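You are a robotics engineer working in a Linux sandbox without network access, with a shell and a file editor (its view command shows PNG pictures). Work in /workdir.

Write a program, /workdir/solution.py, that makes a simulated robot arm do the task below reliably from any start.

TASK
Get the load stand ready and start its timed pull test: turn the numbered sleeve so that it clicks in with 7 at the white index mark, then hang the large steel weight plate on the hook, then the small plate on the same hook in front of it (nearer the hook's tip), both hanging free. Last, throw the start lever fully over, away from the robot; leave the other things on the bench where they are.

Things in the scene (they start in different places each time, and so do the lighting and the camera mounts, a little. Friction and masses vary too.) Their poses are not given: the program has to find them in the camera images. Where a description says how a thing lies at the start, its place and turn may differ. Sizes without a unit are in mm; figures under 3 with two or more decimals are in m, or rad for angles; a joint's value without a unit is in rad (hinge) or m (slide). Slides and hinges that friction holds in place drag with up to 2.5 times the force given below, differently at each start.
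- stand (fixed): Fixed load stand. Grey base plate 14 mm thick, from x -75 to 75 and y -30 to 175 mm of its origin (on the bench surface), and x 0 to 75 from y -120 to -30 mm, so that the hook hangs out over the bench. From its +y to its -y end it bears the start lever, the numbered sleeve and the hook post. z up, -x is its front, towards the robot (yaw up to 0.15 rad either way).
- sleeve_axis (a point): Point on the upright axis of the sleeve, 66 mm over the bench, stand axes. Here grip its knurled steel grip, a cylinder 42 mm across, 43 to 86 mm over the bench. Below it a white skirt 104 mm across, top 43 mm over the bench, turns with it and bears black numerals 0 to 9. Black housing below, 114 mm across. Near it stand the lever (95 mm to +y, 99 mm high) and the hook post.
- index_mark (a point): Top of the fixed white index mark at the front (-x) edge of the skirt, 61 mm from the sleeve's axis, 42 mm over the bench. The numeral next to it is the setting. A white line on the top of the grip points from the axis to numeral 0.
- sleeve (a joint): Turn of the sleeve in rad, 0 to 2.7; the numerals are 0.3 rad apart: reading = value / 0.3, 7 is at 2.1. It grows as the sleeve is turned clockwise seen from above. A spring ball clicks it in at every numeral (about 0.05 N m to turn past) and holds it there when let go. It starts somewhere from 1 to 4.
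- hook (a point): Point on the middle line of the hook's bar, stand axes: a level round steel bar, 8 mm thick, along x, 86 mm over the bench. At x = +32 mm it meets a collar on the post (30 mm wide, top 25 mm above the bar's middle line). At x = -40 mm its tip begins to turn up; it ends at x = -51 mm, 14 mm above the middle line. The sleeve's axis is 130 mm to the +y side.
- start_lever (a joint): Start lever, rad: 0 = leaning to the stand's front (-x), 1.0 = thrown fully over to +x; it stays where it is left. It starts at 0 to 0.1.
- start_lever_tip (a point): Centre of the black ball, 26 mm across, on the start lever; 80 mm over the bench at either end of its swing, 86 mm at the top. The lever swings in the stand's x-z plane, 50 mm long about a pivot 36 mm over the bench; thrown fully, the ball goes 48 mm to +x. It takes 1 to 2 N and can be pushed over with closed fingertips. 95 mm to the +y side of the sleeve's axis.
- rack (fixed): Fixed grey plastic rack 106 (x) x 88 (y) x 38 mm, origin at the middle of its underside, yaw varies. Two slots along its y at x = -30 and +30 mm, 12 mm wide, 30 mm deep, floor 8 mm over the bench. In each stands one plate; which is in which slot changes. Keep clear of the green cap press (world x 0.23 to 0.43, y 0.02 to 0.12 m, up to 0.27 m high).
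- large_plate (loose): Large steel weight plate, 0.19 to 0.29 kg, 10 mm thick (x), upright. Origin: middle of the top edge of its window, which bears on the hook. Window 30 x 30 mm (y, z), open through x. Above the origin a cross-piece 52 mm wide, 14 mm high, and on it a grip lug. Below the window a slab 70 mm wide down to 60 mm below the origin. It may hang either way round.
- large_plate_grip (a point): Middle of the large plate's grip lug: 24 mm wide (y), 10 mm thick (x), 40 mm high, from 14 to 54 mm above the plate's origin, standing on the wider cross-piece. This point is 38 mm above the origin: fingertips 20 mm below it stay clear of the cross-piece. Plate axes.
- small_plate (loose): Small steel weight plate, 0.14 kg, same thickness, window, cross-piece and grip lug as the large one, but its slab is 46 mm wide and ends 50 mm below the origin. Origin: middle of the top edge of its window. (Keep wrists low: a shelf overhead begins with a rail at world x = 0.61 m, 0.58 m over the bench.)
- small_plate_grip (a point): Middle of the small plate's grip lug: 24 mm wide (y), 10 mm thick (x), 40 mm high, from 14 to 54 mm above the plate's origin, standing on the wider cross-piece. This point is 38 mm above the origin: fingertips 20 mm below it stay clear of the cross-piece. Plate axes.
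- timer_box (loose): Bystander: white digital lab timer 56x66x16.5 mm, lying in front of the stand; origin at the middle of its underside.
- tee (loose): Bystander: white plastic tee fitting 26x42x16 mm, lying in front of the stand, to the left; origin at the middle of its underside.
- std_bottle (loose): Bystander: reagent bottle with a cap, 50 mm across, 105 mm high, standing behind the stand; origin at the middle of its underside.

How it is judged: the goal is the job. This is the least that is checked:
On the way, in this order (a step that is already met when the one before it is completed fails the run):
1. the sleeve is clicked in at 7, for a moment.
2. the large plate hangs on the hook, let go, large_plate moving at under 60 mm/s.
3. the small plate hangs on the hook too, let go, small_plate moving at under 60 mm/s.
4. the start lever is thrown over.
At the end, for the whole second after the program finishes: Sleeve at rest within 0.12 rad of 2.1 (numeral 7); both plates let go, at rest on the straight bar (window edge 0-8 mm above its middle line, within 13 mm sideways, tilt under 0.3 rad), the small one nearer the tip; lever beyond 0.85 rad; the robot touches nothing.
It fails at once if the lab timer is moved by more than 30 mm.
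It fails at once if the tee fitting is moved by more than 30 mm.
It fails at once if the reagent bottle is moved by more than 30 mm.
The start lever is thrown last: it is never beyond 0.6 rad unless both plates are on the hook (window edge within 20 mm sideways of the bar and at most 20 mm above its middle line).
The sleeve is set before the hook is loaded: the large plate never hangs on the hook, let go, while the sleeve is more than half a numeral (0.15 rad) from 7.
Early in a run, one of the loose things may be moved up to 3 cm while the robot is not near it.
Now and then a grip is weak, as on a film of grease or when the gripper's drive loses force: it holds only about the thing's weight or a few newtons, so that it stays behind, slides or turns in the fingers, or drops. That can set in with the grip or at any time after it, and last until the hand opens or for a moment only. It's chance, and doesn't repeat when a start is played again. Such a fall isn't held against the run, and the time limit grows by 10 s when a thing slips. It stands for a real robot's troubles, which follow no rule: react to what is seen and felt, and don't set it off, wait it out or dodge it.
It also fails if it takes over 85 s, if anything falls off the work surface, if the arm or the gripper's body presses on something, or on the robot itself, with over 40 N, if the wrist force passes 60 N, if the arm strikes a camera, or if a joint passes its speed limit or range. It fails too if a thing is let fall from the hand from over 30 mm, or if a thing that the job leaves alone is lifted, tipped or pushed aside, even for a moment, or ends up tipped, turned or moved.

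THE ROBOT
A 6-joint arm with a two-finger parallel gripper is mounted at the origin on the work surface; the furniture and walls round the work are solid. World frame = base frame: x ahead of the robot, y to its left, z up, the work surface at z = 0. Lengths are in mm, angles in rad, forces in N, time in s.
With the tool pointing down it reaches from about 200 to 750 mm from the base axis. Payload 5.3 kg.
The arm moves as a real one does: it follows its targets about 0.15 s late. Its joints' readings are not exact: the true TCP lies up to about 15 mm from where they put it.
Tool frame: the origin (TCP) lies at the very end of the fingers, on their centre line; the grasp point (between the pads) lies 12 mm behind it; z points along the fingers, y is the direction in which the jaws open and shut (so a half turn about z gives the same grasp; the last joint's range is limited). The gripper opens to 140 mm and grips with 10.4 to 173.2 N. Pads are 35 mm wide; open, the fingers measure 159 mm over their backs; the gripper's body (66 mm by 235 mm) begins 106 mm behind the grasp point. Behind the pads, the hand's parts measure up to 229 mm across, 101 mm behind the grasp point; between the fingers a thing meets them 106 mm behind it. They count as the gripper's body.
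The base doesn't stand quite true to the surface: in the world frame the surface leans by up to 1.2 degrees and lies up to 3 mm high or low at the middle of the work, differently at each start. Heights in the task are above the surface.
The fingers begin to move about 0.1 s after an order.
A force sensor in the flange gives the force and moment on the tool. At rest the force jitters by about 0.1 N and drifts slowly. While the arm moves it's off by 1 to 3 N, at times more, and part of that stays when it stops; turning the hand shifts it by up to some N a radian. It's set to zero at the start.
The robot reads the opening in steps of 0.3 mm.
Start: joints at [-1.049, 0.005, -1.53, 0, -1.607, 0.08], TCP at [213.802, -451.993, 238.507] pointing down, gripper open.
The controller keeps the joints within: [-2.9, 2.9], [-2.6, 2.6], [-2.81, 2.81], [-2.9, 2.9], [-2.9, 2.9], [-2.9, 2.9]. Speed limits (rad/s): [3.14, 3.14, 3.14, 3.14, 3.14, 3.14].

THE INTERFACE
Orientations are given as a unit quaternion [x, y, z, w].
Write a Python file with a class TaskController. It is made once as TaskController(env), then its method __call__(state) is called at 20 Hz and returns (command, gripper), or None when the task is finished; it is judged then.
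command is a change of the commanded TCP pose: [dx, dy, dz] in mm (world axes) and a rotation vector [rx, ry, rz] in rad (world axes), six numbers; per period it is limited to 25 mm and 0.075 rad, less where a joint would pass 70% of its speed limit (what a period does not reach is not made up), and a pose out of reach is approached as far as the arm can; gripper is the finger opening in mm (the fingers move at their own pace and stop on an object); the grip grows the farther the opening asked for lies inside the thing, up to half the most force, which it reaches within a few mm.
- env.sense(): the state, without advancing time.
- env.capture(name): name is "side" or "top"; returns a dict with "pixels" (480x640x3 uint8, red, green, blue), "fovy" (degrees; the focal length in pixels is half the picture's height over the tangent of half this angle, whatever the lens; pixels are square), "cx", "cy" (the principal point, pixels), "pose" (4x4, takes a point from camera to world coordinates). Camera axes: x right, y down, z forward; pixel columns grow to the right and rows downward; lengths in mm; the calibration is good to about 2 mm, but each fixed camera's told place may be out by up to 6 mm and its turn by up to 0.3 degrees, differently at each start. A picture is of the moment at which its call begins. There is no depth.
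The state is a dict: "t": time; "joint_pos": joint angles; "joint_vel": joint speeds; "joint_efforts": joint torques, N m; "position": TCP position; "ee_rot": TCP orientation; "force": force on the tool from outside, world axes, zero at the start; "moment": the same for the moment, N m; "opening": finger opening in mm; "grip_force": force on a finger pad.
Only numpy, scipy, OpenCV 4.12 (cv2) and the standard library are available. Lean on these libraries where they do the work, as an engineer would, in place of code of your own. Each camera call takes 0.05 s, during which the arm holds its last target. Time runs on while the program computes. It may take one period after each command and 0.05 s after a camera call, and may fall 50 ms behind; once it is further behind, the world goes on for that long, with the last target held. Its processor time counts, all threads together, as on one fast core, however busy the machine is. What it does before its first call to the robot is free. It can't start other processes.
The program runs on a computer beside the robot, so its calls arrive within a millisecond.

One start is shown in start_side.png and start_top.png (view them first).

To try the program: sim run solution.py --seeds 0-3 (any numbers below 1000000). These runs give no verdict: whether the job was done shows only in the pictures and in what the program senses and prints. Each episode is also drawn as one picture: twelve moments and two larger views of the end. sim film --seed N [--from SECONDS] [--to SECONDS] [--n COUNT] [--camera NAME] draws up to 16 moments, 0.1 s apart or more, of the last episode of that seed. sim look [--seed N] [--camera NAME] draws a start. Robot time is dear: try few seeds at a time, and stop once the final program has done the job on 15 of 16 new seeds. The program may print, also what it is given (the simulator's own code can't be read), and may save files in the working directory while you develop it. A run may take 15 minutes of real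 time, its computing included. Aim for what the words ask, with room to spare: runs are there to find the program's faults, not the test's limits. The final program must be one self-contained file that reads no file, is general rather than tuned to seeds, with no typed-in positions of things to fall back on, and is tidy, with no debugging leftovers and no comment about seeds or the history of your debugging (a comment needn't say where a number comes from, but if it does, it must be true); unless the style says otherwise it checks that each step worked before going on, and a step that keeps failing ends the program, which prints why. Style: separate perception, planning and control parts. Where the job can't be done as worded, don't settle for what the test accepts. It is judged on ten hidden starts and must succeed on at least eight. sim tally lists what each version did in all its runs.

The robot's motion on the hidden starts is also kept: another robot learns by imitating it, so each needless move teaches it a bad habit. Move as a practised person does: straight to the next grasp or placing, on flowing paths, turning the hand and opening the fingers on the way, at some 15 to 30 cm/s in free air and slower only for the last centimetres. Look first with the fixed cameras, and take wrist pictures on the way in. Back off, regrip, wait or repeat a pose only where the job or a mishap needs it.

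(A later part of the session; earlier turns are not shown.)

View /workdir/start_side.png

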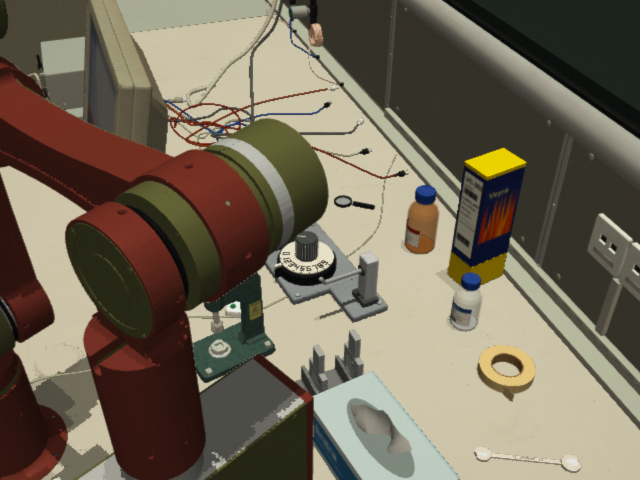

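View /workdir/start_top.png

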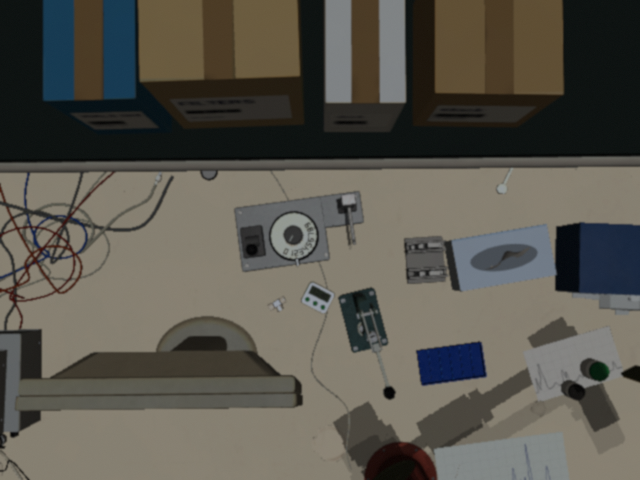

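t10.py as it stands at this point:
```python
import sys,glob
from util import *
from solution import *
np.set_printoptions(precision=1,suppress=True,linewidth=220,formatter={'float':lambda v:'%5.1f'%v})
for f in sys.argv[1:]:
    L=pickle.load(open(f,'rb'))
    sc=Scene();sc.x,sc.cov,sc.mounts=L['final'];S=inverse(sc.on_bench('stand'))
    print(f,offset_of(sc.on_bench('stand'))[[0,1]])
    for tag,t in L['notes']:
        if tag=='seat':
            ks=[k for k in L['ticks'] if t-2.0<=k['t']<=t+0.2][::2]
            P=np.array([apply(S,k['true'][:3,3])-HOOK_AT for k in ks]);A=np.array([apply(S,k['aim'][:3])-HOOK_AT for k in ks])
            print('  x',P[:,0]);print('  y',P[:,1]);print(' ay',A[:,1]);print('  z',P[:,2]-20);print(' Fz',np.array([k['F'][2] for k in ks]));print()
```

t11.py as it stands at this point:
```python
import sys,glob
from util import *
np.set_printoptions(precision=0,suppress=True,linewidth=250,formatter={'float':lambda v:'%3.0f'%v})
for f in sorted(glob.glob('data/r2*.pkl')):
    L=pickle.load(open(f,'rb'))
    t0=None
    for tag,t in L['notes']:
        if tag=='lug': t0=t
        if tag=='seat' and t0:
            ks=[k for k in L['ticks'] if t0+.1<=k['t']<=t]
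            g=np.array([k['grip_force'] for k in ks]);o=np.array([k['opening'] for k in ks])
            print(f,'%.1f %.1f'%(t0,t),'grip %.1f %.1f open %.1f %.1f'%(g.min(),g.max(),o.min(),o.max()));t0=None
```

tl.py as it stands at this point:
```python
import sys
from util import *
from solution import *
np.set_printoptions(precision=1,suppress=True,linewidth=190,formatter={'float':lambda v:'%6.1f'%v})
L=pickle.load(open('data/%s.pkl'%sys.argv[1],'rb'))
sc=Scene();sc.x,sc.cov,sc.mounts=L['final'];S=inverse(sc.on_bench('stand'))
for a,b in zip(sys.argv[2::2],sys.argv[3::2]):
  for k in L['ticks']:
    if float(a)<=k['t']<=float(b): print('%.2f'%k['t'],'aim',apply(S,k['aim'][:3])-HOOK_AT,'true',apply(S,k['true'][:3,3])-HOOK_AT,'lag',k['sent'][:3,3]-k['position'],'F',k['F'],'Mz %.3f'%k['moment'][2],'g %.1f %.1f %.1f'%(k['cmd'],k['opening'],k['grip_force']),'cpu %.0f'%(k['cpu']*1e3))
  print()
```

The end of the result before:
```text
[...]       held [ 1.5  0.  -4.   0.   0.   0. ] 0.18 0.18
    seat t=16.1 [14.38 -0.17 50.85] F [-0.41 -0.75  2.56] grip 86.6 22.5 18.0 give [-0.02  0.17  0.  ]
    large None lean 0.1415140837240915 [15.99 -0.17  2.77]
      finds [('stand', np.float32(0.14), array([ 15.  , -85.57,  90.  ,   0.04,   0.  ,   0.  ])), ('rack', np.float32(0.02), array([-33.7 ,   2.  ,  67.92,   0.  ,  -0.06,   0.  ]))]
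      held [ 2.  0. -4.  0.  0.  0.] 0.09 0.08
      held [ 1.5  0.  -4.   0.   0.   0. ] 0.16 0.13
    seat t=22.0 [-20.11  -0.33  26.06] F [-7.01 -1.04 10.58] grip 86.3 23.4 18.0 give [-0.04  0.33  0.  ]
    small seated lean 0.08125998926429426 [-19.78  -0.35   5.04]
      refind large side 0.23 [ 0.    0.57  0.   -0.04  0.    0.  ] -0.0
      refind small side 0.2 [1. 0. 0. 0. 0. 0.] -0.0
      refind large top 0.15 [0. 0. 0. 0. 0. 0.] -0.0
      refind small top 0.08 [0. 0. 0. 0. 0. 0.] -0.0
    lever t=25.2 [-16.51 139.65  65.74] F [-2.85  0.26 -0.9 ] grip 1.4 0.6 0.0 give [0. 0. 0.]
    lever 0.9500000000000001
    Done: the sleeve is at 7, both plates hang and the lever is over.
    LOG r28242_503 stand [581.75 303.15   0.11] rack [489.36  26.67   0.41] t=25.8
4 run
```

```bash
cd /workdir && python3 t10.py data/r282*.pkl; python3 t11.py | tail -8;  python3 tl.py r28235_500 19.0 19.8 23.0 24.5| cut -c1-200; python3 tl.py r28242_503 11.6 13.6 | cut -c1-200
```

```text
data/r28226_506.pkl [593.2 174.5]
  x [-90.7 -75.0 -65.6 -58.4 -52.2 -46.2 -40.4 -34.6 -29.0 -23.4 -17.9 -12.5  -7.3  -2.5   1.8   5.1   7.7   9.8  11.8  13.5  14.8]
  y [-20.4  -6.2  -2.5   0.3   1.5   1.2   0.4  -0.2  -0.4  -0.2  -0.1  -0.0  -0.0  -0.0  -0.1  -0.1  -0.1  -0.1  -0.0  -0.0  -0.0]
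 ay [  0.1   0.1   0.1   0.1   0.1   0.1   0.1   0.1   0.1   0.1   0.1   0.1   0.1   0.1   0.1   0.1   0.1   0.1   0.1   0.1   0.0]
  z [ 51.5  50.2  49.2  47.7  46.1  44.9  44.0  43.3  42.6  42.0  41.3  40.4  39.4  38.1  36.2  33.9  31.6  29.7  28.0  26.6  26.3]
 Fz [ -0.4   0.3  -0.4  -0.7  -1.2  -0.7  -0.2  -0.4  -0.5   0.2   0.6  -0.7  -0.5  -0.0  -1.2  -0.3   0.1  -0.9  -1.2  -0.4   8.0]

  x [-90.5 -89.3 -87.7 -84.9 -79.1 -76.2 -69.0 -62.6 -57.1 -52.5 -48.2 -43.0 -37.1 -32.5 -28.9 -26.1 -23.7 -21.8 -20.0 -18.9 -18.5]
  y [-111.1 -107.7 -97.1 -79.5 -36.8 -19.3  -4.8  -2.0  -0.3   0.7   0.3  -0.5  -0.8  -0.8  -0.8  -0.7  -0.6  -0.6  -0.6  -0.6  -0.5]
 ay [-99.5 -82.7 -60.0 -21.2  -4.4  -0.0  -0.0  -0.0  -0.0  -0.0  -0.0  -0.0  -0.0  -0.0  -0.0  -0.0  -0.0  -0.0  -0.0  -0.6  -0.6]
  z [  7.2  16.8  22.5  27.3  30.9  31.5  30.4  28.8  26.9  24.8  22.7  20.7  18.3  15.6  13.0  10.7   8.8   7.0   5.6   5.1   5.2]
 Fz [  1.1  -0.3   0.1   0.5  -0.8  -0.2   0.4   0.5  -0.1  -0.7  -0.3  -1.0   0.4   0.6  -0.1   0.3  -0.2  -0.4   0.5  11.5   1.2]

data/r28235_500.pkl [636.7 150.3]
  x [-60.8 -60.3 -59.0 -57.1 -55.4 -52.3 -45.8 -39.3 -33.2 -27.3 -21.7 -16.1 -10.6  -5.5  -0.6   3.6   6.9   9.4  11.6  13.6  15.8  16.0]
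  y [-16.5 -11.0  -4.7  -2.3  -1.2  -0.5   0.0   0.4   0.8   1.2   1.5   1.6   0.6  -0.2  -0.5  -0.4  -0.2  -0.0   0.1   0.2   0.2   0.3]
 ay [ -4.3  -0.3  -0.1  -0.1  -0.1  -0.1  -0.1  -0.1  -0.1  -0.1  -0.1  -0.1  -0.1  -0.1  -0.1  -0.1  -0.1  -0.1  -0.1  -0.1   0.1   0.1]
  z [ 64.5  54.4  41.6  35.3  28.0  22.6  21.7  21.7  21.6  21.2  20.9  20.3  19.6  18.5  17.2  15.2  12.9  10.6   8.7   7.0   6.4   6.4]
 Fz [ -0.4  -0.7   0.0   0.9   0.3  -0.6  -0.9  -0.2  -0.5  -0.9  -0.5  -0.4   0.6  -1.0   0.1   0.0   0.8   0.6  -0.0   0.4   4.3   1.9]

  x [-87.0 -87.1 -85.9 -84.3 -83.6 -82.8 -78.0 -72.9 -65.9 -57.7 -51.1 -45.1 -39.7 -34.9 -31.0 -27.8 -25.3 -23.1 -21.2 -19.5 -18.4 -17.9]
  y [-18.2 -17.8 -15.8 -13.5 -10.3  -7.0  -3.0  -1.4  -0.8  -0.7  -0.3   0.2   0.4   0.5   0.7   0.9   1.0   1.2   1.2   1.3   0.9   0.9]
 ay [-17.7 -14.3 -10.6  -7.1  -4.0  -0.4  -0.2  -0.2  -0.2  -0.2  -0.2  -0.2  -0.2  -0.2  -0.2  -0.2  -0.2  -0.2  -0.2  -0.2   1.1   1.1]
  z [ -4.7   5.6  13.4  17.8  19.7  20.6  25.4  26.9  27.0  26.5  24.8  22.8  20.6  18.0  15.1  12.4  10.2   8.3   6.7   5.3   5.0   5.0]
 Fz [  0.7   2.5   0.9   0.8   0.0  -1.2   0.3   0.8   0.0  -0.4   0.2   0.6   0.1   0.0   0.8  -0.2  -0.5   0.0   0.2   0.7   9.5   1.1]

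data/r28240_504.pkl [504.4 321.0]
  x [-74.1 -71.3 -65.4 -59.9 -54.1 -48.1 -42.1 -36.2 -30.4 -24.8 -19.2 -13.8  -8.6  -3.6   0.8   4.3   7.0   9.2  11.2  12.9  14.0]
  y [-22.1  -6.9  -2.8  -0.1   0.7   0.5   0.1  -0.3  -0.3  -0.3  -0.2  -0.2  -0.1  -0.2  -0.2  -0.3  -0.3  -0.2  -0.2  -0.2  -0.1]
 ay [ -0.0  -0.0  -0.0  -0.0  -0.0  -0.0  -0.0  -0.0  -0.0  -0.0  -0.0  -0.0  -0.0  -0.0  -0.1  -0.1  -0.1  -0.1  -0.1  -0.1  -0.2]
  z [ 32.9  31.5  29.8  27.6  25.5  23.9  22.7  21.9  21.3  20.6  19.9  19.1  18.2  16.9  15.2  12.9  10.7   8.7   7.0   5.5   5.2]
 Fz [ -0.5  -0.1   0.1   0.4  -0.1   0.1  -0.2   0.3   0.3  -0.7  -0.7  -0.4   0.6   1.0  -0.2   0.1  -0.5   0.5   0.1   1.0  12.3]

  x [-36.8 -46.2 -55.9 -61.6 -65.9 -69.9 -71.7 -71.0 -66.4 -60.8 -54.8 -49.1 -43.6 -38.4 -34.0 -30.6 -27.8 -25.5 -23.6 -21.9 -21.2 -21.0]
  y [-140.7 -117.9 -96.9 -76.0 -57.1 -34.0 -22.1  -8.6  -3.8  -0.6   0.3   0.5   0.3  -0.1  -0.3  -0.4  -0.2  -0.2  -0.0  -0.1  -0.0   0.1]
 ay [-94.4 -73.4 -54.6 -38.3 -17.9  -6.8  -0.1  -0.1  -0.1  -0.1  -0.1  -0.1  -0.1  -0.1  -0.1  -0.1  -0.1  -0.1  -0.1  -0.1  -0.1  -0.1]
  z [ 77.3  78.4  78.4  75.5  68.4  55.6  46.2  33.9  30.2  27.9  25.7  23.6  21.3  18.9  16.1  13.4  10.9   8.9   7.2   5.8   5.7   5.7]
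 Fz [ -0.0   0.2  -0.2   0.1  -0.1  -0.0  -0.9  -0.8   0.4  -0.8   0.5   0.0   1.7   0.7   0.4   0.4   0.8   0.7  -0.0   8.2   8.9   0.3]

data/r28242_503.pkl [581.7 303.1]
  x [-61.4 -55.3 -49.4 -43.4 -37.5 -31.7 -26.0 -20.4 -14.8  -9.5  -4.7  -0.3   3.3   6.0   8.4  10.4  12.2  13.7  14.8  15.2  15.3  15.4  15.7]
  y [ -2.3   0.0   0.6  -0.0  -1.0  -1.6  -1.6  -1.5  -1.4  -1.5  -0.9  -0.5  -0.5  -0.8  -0.9  -0.9  -0.8  -0.7  -0.8  -0.8  -0.8  -0.8  -0.6]
 ay [ -0.6  -0.6  -0.6  -0.6  -0.6  -0.6  -0.6  -0.6  -0.6  -0.6  -0.6  -0.6  -0.6  -0.6  -0.6  -0.6  -0.6  -0.6  -0.6  -0.6  -0.8  -0.8  -0.8]
  z [ 55.5  53.3  51.5  50.4  49.6  48.9  48.3  47.7  46.9  46.0  44.7  43.0  40.8  38.4  36.4  34.6  33.2  31.8  31.0  30.8  30.8  30.8  30.9]
 Fz [ -0.1  -0.1  -0.0  -0.1   0.2   1.3   0.2   0.1  -0.1  -0.4   1.0   0.8   0.8  -0.0   0.6   0.4  -0.0   0.5   0.4   2.2   2.6   2.8   2.7]

  x [-89.6 -87.7 -84.0 -81.5 -78.8 -76.8 -71.2 -65.2 -59.0 -54.0 -49.6 -45.2 -40.6 -35.0 -30.7 -27.5 -24.8 -22.6 -20.7 -19.4 -18.9]
  y [-147.6 -129.1 -96.8 -73.9 -41.4 -24.4  -6.5  -2.6  -1.2   0.5   1.3   0.5  -0.6  -0.8  -0.6  -0.4  -0.3  -0.3  -0.3  -0.4  -0.2]
 ay [-109.2 -73.8 -51.2 -26.9  -8.5  -0.1  -0.1  -0.1  -0.0  -0.0  -0.0  -0.0  -0.0  -0.0  -0.0  -0.0  -0.0  -0.0  -0.0  -0.4  -0.4]
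  z [ 22.1  24.8  29.1  30.1  31.1  31.4  31.8  30.8  28.9  26.5  24.0  21.7  19.4  16.9  14.2  11.7   9.6   7.8   6.3   6.0   6.0]
 Fz [  0.6  -1.0  -0.9   0.1   0.6  -0.5   0.6  -0.8   0.0   0.3   0.3   0.4   0.2  -0.7  -0.5  -0.1  -0.1  -0.6   0.6  11.7   1.3]

data/r28226_506.pkl 11.3 14.5 grip 86.5 86.6 open 23.1 23.1
data/r28226_506.pkl 16.9 19.5 grip 86.6 86.6 open 23.4 23.4
data/r28235_500.pkl 15.8 19.6 grip 39.8 86.6 open 23.4 23.7
data/r28235_500.pkl 21.9 24.4 grip 86.6 86.7 open 23.4 23.4
data/r28240_504.pkl 11.8 15.7 grip 86.5 86.5 open 23.4 23.4
data/r28240_504.pkl 18.6 22.0 grip 86.3 86.3 open 23.4 23.4
data/r28242_503.pkl 12.1 16.1 grip 22.3 86.7 open 22.5 23.7
data/r28242_503.pkl 19.2 22.0 grip 86.3 86.3 open 23.4 23.4
19.02 aim [   6.7   -0.1   32.6] true [  -0.6   -0.5   37.2] lag [   7.2    1.3   -4.5] F [   0.0   -1.0    0.1] Mz 0.130 g 18.0 23.7 39.9 cpu 0
19.07 aim [   8.0   -0.1   31.3] true [   1.6   -0.5   36.3] lag [   6.2    1.3   -4.9] F [  -0.1   -0.1    0.4] Mz 0.118 g 18.0 23.7 39.9 cpu 0
19.12 aim [   9.2   -0.1   30.2] true [   3.6   -0.4   35.2] lag [   5.5    1.1   -5.0] F [  -0.2    0.2    0.0] Mz 0.122 g 18.0 23.7 39.9 cpu 0
19.18 aim [  10.3   -0.1   29.1] true [   5.4   -0.3   34.1] lag [   4.8    1.0   -4.9] F [  -0.6    0.6    0.2] Mz 0.109 g 18.0 23.7 39.9 cpu 0
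19.23 aim [  11.3   -0.1   28.2] true [   6.9   -0.2   32.9] lag [   4.4    0.9   -4.7] F [   0.2   -0.2    0.8] Mz 0.121 g 18.0 23.7 39.9 cpu 1
19.27 aim [  12.3   -0.1   27.3] true [   8.2   -0.1   31.7] lag [   4.0    0.7   -4.4] F [  -0.2    0.1    0.4] Mz 0.124 g 18.0 23.7 39.9 cpu 1
19.32 aim [  13.2   -0.1   26.5] true [   9.4   -0.0   30.6] lag [   3.7    0.5   -4.0] F [  -0.6    0.2    0.6] Mz 0.115 g 18.0 23.7 39.9 cpu 0
19.38 aim [  14.0   -0.1   25.8] true [  10.5    0.0   29.6] lag [   3.5    0.4   -3.8] F [  -0.3    1.0    0.4] Mz 0.109 g 18.0 23.7 39.9 cpu 0
19.43 aim [  14.8   -0.1   25.1] true [  11.6    0.1   28.7] lag [   3.2    0.2   -3.6] F [  -0.7    0.6   -0.0] Mz 0.108 g 18.0 23.7 39.9 cpu 0
19.48 aim [  15.6   -0.1   24.4] true [  12.6    0.1   27.8] lag [   3.0    0.1   -3.4] F [  -0.4    0.3    0.4] Mz 0.099 g 18.0 23.7 39.9 cpu 1
19.52 aim [  16.3   -0.1   23.8] true [  13.6    0.2   27.0] lag [   2.8   -0.1   -3.2] F [  -0.2    0.0    0.4] Mz 0.115 g 18.0 23.7 39.9 cpu 0
19.57 aim [  14.7    0.1   26.7] true [  14.7    0.1   26.7] lag [   0.0    0.0    0.0] F [  -1.8    1.3    4.7] Mz 0.174 g 44.0 23.7 39.9 cpu 2
19.62 aim [  14.7    0.1   28.0] true [  15.8    0.2   26.4] lag [  -1.1   -0.2    1.5] F [  -0.3    0.2    4.3] Mz 0.078 g 44.0 23.7 39.9 cpu 67
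19.73 aim [  14.7    0.1   30.2] true [  16.0    0.3   26.4] lag [  -1.3   -0.3    3.8] F [  -0.4    0.9    2.0] Mz 0.124 g 44.0 29.8 0.0 cpu 0
19.77 aim [  14.7    0.1   34.6] true [  16.0    0.3   26.4] lag [  -1.3   -0.3    8.2] F [  -0.7    0.5    1.9] Mz 0.127 g 44.0 38.9 0.0 cpu 0

23.02 aim [ -66.3   -0.2   47.4] true [ -80.0   -4.2   43.9] lag [  13.1    5.4    3.5] F [  -0.8    0.4   -0.3] Mz 0.134 g 18.0 23.4 86.6 cpu 0
23.07 aim [ -62.7   -0.2   47.2] true [ -78.0   -3.0   45.4] lag [  14.8    4.5    1.7] F [  -0.9    0.7    0.3] Mz 0.131 g 18.0 23.4 86.6 cpu 0
23.12 aim [ -59.0   -0.2   46.7] true [ -75.6   -2.1   46.4] lag [  16.2    3.7    0.3] F [  -0.4    0.3    0.6] Mz 0.137 g 18.0 23.4 86.6 cpu 0
23.18 aim [ -55.7   -0.2   46.2] true [ -72.9   -1.4   46.9] lag [  16.8    3.1   -0.7] F [   0.0   -0.1    0.8] Mz 0.132 g 18.0 23.4 86.6 cpu 0
23.23 aim [ -52.8   -0.2   45.4] true [ -69.8   -1.0   47.0] lag [  16.8    2.7   -1.5] F [  -1.2    0.0   -0.6] Mz 0.119 g 18.0 23.4 86.6 cpu 0
23.27 aim [ -50.1   -0.2   44.6] true [ -65.9   -0.8   47.0] lag [  15.6    2.4   -2.4] F [   0.4    0.2    0.0] Mz 0.117 g 18.0 23.4 86.6 cpu 0
23.32 aim [ -47.4   -0.2   43.6] true [ -61.6   -0.8   46.9] lag [  14.1    2.2   -3.2] F [   0.5   -0.5    0.5] Mz 0.120 g 18.0 23.4 86.6 cpu 1
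23.38 aim [ -44.8   -0.2   42.6] true [ -57.7   -0.7   46.5] lag [  12.8    2.0   -3.7] F [   0.2    0.2   -0.4] Mz 0.107 g 18.0 23.4 86.6 cpu 0
23.43 aim [ -42.2   -0.2   41.6] true [ -54.3   -0.5   45.7] lag [  11.9    1.7   -4.1] F [   0.7   -1.1    0.4] Mz 0.133 g 18.0 23.4 86.6 cpu 0
23.48 aim [ -39.7   -0.2   40.6] true [ -51.1   -0.3   44.8] lag [  11.3    1.4   -4.2] F [   0.6   -0.0    0.2] Mz 0.097 g 18.0 23.4 86.6 cpu 0
23.52 aim [ -37.2   -0.2   39.4] true [ -48.0   -0.1   43.9] lag [  10.8    1.1   -4.5] F [   0.2   -0.4    0.8] Mz 0.121 g 18.0 23.4 86.6 cpu 0
23.57 aim [ -34.9   -0.2   38.0] true [ -45.1    0.2   42.8] lag [  10.3    0.7   -4.7] F [   0.1   -0.7    0.6] Mz 0.130 g 18.0 23.4 86.6 cpu 0
23.62 aim [ -32.8   -0.2   36.6] true [ -42.3    0.3   41.8] lag [   9.6    0.4   -5.1] F [   0.1   -0.7    0.2] Mz 0.134 g 18.0 23.4 86.6 cpu 0
23.68 aim [ -30.9   -0.2   35.1] true [ -39.7    0.4   40.6] lag [   8.8    0.1   -5.5] F [  -0.1   -0.7    0.1] Mz 0.127 g 18.0 23.4 86.6 cpu 0
23.73 aim [ -29.3   -0.2   33.6] true [ -37.2    0.4   39.3] lag [   7.9   -0.1   -5.7] F [   0.5   -0.3    0.7] Mz 0.119 g 18.0 23.4 86.6 cpu 0
23.77 aim [ -27.9   -0.2   32.2] true [ -34.9    0.5   38.0] lag [   7.1   -0.4   -5.7] F [   0.6   -0.7    0.0] Mz 0.117 g 18.0 23.4 86.6 cpu 0
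23.82 aim [ -26.6   -0.2   31.0] true [ -32.8    0.6   36.6] lag [   6.3   -0.7   -5.6] F [   0.3   -0.2    0.5] Mz 0.120 g 18.0 23.4 86.6 cpu 0
23.88 aim [ -25.5   -0.2   29.9] true [ -31.0    0.7   35.1] lag [   5.6   -0.9   -5.2] F [   0.1   -0.8    0.8] Mz 0.129 g 18.0 23.4 86.6 cpu 1
23.93 aim [ -24.4   -0.2   28.8] true [ -29.4    0.8   33.7] lag [   5.2   -1.2   -4.8] F [  -1.0   -0.8    0.3] Mz 0.117 g 18.0 23.4 86.6 cpu 0
23.98 aim [ -23.4   -0.2   27.9] true [ -27.8    0.9   32.4] lag [   4.7   -1.4   -4.5] F [  -0.3   -0.1   -0.2] Mz 0.112 g 18.0 23.4 86.6 cpu 0
24.02 aim [ -22.4   -0.2   27.1] true [ -26.6    1.0   31.2] lag [   4.4   -1.6   -4.1] F [   0.6   -0.5   -0.2] Mz 0.127 g 18.0 23.4 86.6 cpu 0
24.07 aim [ -21.5   -0.2   26.3] true [ -25.3    1.0   30.2] lag [   4.0   -1.8   -3.9] F [   0.7   -0.6   -0.5] Mz 0.132 g 18.0 23.4 86.6 cpu 0
24.12 aim [ -20.7   -0.2   25.5] true [ -24.2    1.1   29.2] lag [   3.7   -1.9   -3.6] F [   0.2   -0.3   -0.2] Mz 0.118 g 18.0 23.4 86.6 cpu 0
24.18 aim [ -19.9   -0.2   24.8] true [ -23.1    1.2   28.3] lag [   3.5   -2.1   -3.4] F [  -0.7   -0.1    0.0] Mz 0.105 g 18.0 23.4 86.6 cpu 0
24.23 aim [ -19.1   -0.2   24.2] true [ -22.1    1.2   27.5] lag [   3.3   -2.2   -3.2] F [  -0.2    0.0   -0.1] Mz 0.113 g 18.0 23.4 86.6 cpu 0
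24.27 aim [ -18.4   -0.2   23.6] true [ -21.2    1.2   26.7] lag [   3.1   -2.4   -3.1] F [   0.1    0.2    0.2] Mz 0.115 g 18.0 23.4 86.6 cpu 0
24.32 aim [ -17.9   -0.2   23.1] true [ -20.3    1.3   25.9] lag [   2.8   -2.5   -2.8] F [   0.9   -0.3    0.8] Mz 0.126 g 18.0 23.4 86.6 cpu 0
24.38 aim [ -17.6   -0.2   22.9] true [ -19.5    1.3   25.3] lag [   2.2   -2.6   -2.3] F [   0.7    0.0    0.7] Mz 0.133 g 18.0 23.4 86.6 cpu 0
24.43 aim [ -18.9    1.1   25.0] true [ -18.9    1.1   25.0] lag [   0.0    0.0    0.0] F [  -4.1    0.6    8.8] Mz 0.200 g 44.0 23.4 86.6 cpu 1
24.48 aim [ -18.9    1.1   25.0] true [ -18.4    0.9   25.0] lag [  -0.5    0.1    0.0] F [  -4.4   -0.4    9.5] Mz 0.168 g 44.0 23.4 86.6 cpu 0

11.62 aim [-148.3 -191.0   25.6] true [-147.9 -190.8   45.7] lag [  -0.5   -0.2  -19.9] F [  -0.2    1.1    1.3] Mz 0.007 g 44.0 44.1 0.0 cpu 0
11.67 aim [-148.3 -191.0   23.9] true [-148.2 -191.0   40.7] lag [  -0.3    0.0  -16.7] F [  -0.3    0.5    0.0] Mz 0.015 g 44.0 44.1 0.0 cpu 1
11.72 aim [-148.3 -191.0   23.0] true [-148.3 -191.2   36.1] lag [  -0.2    0.2  -13.0] F [   0.2    0.4   -0.7] Mz 0.006 g 44.0 44.1 0.0 cpu 0
11.77 aim [-148.3 -191.0   23.0] true [-148.5 -191.4   32.1] lag [  -0.1    0.3   -9.0] F [  -0.1    0.5   -0.7] Mz 0.006 g 27.0 44.1 0.0 cpu 13
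11.82 aim [-148.3 -191.0   23.0] true [-148.7 -191.4   29.0] lag [   0.1    0.4   -5.9] F [  -0.0   -0.3   -0.2] Mz 0.004 g 27.0 44.1 0.0 cpu 0
11.87 aim [-148.3 -191.0   23.0] true [-148.8 -191.5   26.9] lag [   0.1    0.4   -3.7] F [   0.4    0.2    0.4] Mz 0.011 g 27.0 44.1 0.0 cpu 0
11.92 aim [-148.3 -191.0   23.0] true [-148.8 -191.6   25.6] lag [   0.0    0.4   -2.5] F [  -0.0   -0.3    0.1] Mz -0.007 g 18.0 37.4 0.0 cpu 0
11.97 aim [-148.3 -191.0   23.0] true [-148.7 -191.6   24.8] lag [  -0.0    0.5   -1.7] F [  -0.5    0.1    0.3] Mz 0.007 g 18.0 30.7 0.0 cpu 1
12.02 aim [-148.3 -191.0   23.0] true [-148.7 -191.6   24.4] lag [  -0.1    0.5   -1.2] F [   0.1    0.3    0.4] Mz 0.011 g 18.0 28.3 0.0 cpu 0
12.07 aim [-148.3 -191.0   23.0] true [-148.7 -191.5   24.1] lag [  -0.1    0.4   -1.0] F [  -0.2   -0.3    0.9] Mz 0.020 g 18.0 23.1 86.9 cpu 1
12.12 aim [-148.3 -191.0   24.2] true [-148.6 -191.5   24.1] lag [  -0.1    0.3    0.2] F [  -0.2    1.1    2.2] Mz 0.055 g 18.0 22.8 86.6 cpu 75
12.17 aim [-148.3 -191.0   26.5] true [-148.5 -191.5   24.1] lag [  -0.1    0.4    2.5] F [  -0.4    0.8    2.0] Mz 0.058 g 18.0 22.8 86.6 cpu 0
12.22 aim [-148.3 -191.0   30.8] true [-148.5 -191.4   24.1] lag [  -0.0    0.4    6.8] F [  -0.4    0.4    1.5] Mz 0.059 g 18.0 22.8 86.6 cpu 0
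12.27 aim [-148.3 -191.0   36.1] true [-148.5 -191.4   24.1] lag [   0.0    0.4   12.1] F [  -0.3    0.5    1.1] Mz 0.056 g 18.0 22.8 86.6 cpu 1
12.32 aim [-148.3 -191.0   41.9] true [-148.5 -191.5   24.1] lag [   0.0    0.4   17.8] F [  -0.0   -0.2   -2.1] Mz 0.037 g 18.0 22.8 86.5 cpu 0
12.37 aim [-148.3 -191.0   48.1] true [-149.2 -191.3   25.2] lag [   0.9    0.4   22.9] F [   0.3   -0.6   -3.9] Mz 0.001 g 18.0 22.8 86.5 cpu 0
12.42 aim [-148.3 -191.0   54.7] true [-150.1 -191.2   28.1] lag [   1.8    0.4   26.7] F [  -0.2   -1.0   -3.0] Mz -0.004 g 18.0 23.4 31.9 cpu 0
12.47 aim [-148.3 -191.0   60.4] true [-150.3 -191.0   32.4] lag [   2.1    0.3   28.1] F [  -0.3    0.0   -2.5] Mz 0.006 g 18.0 23.7 22.3 cpu 0
12.52 aim [-148.2 -190.7   64.6] true [-150.1 -191.1   38.0] lag [   1.9    0.5   26.5] F [   0.1    0.3   -2.0] Mz 0.021 g 18.0 22.8 86.7 cpu 24
12.62 aim [-147.7 -188.6   68.4] true [-148.6 -190.9   50.2] lag [   0.9    2.4   18.1] F [   0.5   -1.2    1.6] Mz -0.014 g 18.0 22.5 86.6 cpu 0
12.67 aim [-146.7 -184.4   72.2] true [-148.2 -190.8   54.9] lag [   1.0    6.6   17.2] F [  -0.2   -0.6   -0.1] Mz -0.012 g 18.0 22.5 86.6 cpu 0
12.72 aim [-145.3 -177.9   75.7] true [-148.0 -190.6   59.3] lag [   1.6   13.0   16.4] F [   0.0   -1.4   -0.1] Mz -0.019 g 18.0 22.5 86.6 cpu 0
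12.77 aim [-143.4 -169.7   78.8] true [-147.4 -189.0   63.5] lag [   2.2   19.7   15.2] F [   0.1   -0.8   -0.0] Mz -0.026 g 18.0 22.5 86.6 cpu 0
12.82 aim [-141.3 -160.5   81.2] true [-146.5 -185.4   67.6] lag [   2.8   25.3   13.5] F [  -0.0   -1.5   -0.8] Mz -0.021 g 18.0 22.5 86.6 cpu 0
12.87 aim [-139.0 -150.8   83.3] true [-145.3 -180.5   71.4] lag [   3.3   30.2   11.7] F [   0.6   -0.7    0.2] Mz -0.022 g 18.0 22.5 86.6 cpu 1
12.92 aim [-136.4 -140.6   85.0] true [-143.7 -174.4   74.8] lag [   3.9   34.4   10.1] F [  -0.5    0.3   -0.1] Mz -0.013 g 18.0 22.5 86.6 cpu 0
12.97 aim [-133.3 -129.9   86.4] true [-141.8 -167.0   78.2] lag [   4.7   37.7    8.0] F [   0.0   -0.2   -0.2] Mz -0.017 g 18.0 22.5 86.6 cpu 0
13.02 aim [-127.9 -113.4   87.7] true [-139.5 -158.6   81.7] lag [   7.0   46.0    5.8] F [   0.0    0.2    0.6] Mz -0.005 g 18.0 22.5 86.6 cpu 0
13.07 aim [-122.0  -96.6   89.5] true [-137.0 -149.2   84.9] lag [   9.5   53.7    4.2] F [  -0.8    0.4   -0.5] Mz -0.019 g 18.0 22.5 86.6 cpu 25
13.17 aim [-117.6  -85.5   90.1] true [-130.8 -128.8   89.0] lag [   8.8   44.1    0.5] F [   0.7    0.2    0.9] Mz -0.007 g 18.0 22.5 86.6 cpu 0
13.22 aim [-112.9  -74.6   89.8] true [-127.7 -119.0   90.3] lag [  10.3   45.2   -1.0] F [  -0.4    0.2   -0.3] Mz -0.014 g 18.0 22.5 86.6 cpu 0
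13.27 aim [-108.2  -64.0   89.0] true [-124.1 -108.3   91.5] lag [  11.4   45.3   -3.0] F [   0.1    0.5   -0.3] Mz -0.007 g 18.0 22.5 86.6 cpu 0
13.32 aim [-103.5  -53.9   87.7] true [-120.4  -97.5   92.3] lag [  12.5   44.6   -5.1] F [   0.5    0.4   -1.1] Mz -0.002 g 18.0 22.5 86.6 cpu 0
13.37 aim [ -98.9  -44.5   86.1] true [-116.8  -86.8   92.5] lag [  13.5   43.4   -6.9] F [   0.5    0.2    0.7] Mz 0.003 g 18.0 22.5 86.6 cpu 1
13.42 aim [ -94.6  -35.8   84.2] true [-113.3  -76.4   92.2] lag [  14.6   41.8   -8.4] F [   0.6    1.0    0.6] Mz 0.011 g 18.0 22.5 86.6 cpu 0
13.47 aim [ -88.6  -24.2   81.2] true [-110.1  -66.5   91.3] lag [  17.2   43.8  -10.5] F [  -0.9    0.5    0.3] Mz 0.004 g 18.0 22.5 86.6 cpu 0
13.52 aim [ -82.8  -14.4   78.6] true [-106.1  -56.8   90.0] lag [  18.9   44.1  -11.8] F [  -0.5   -0.0   -0.5] Mz -0.005 g 18.0 22.5 86.6 cpu 12
```

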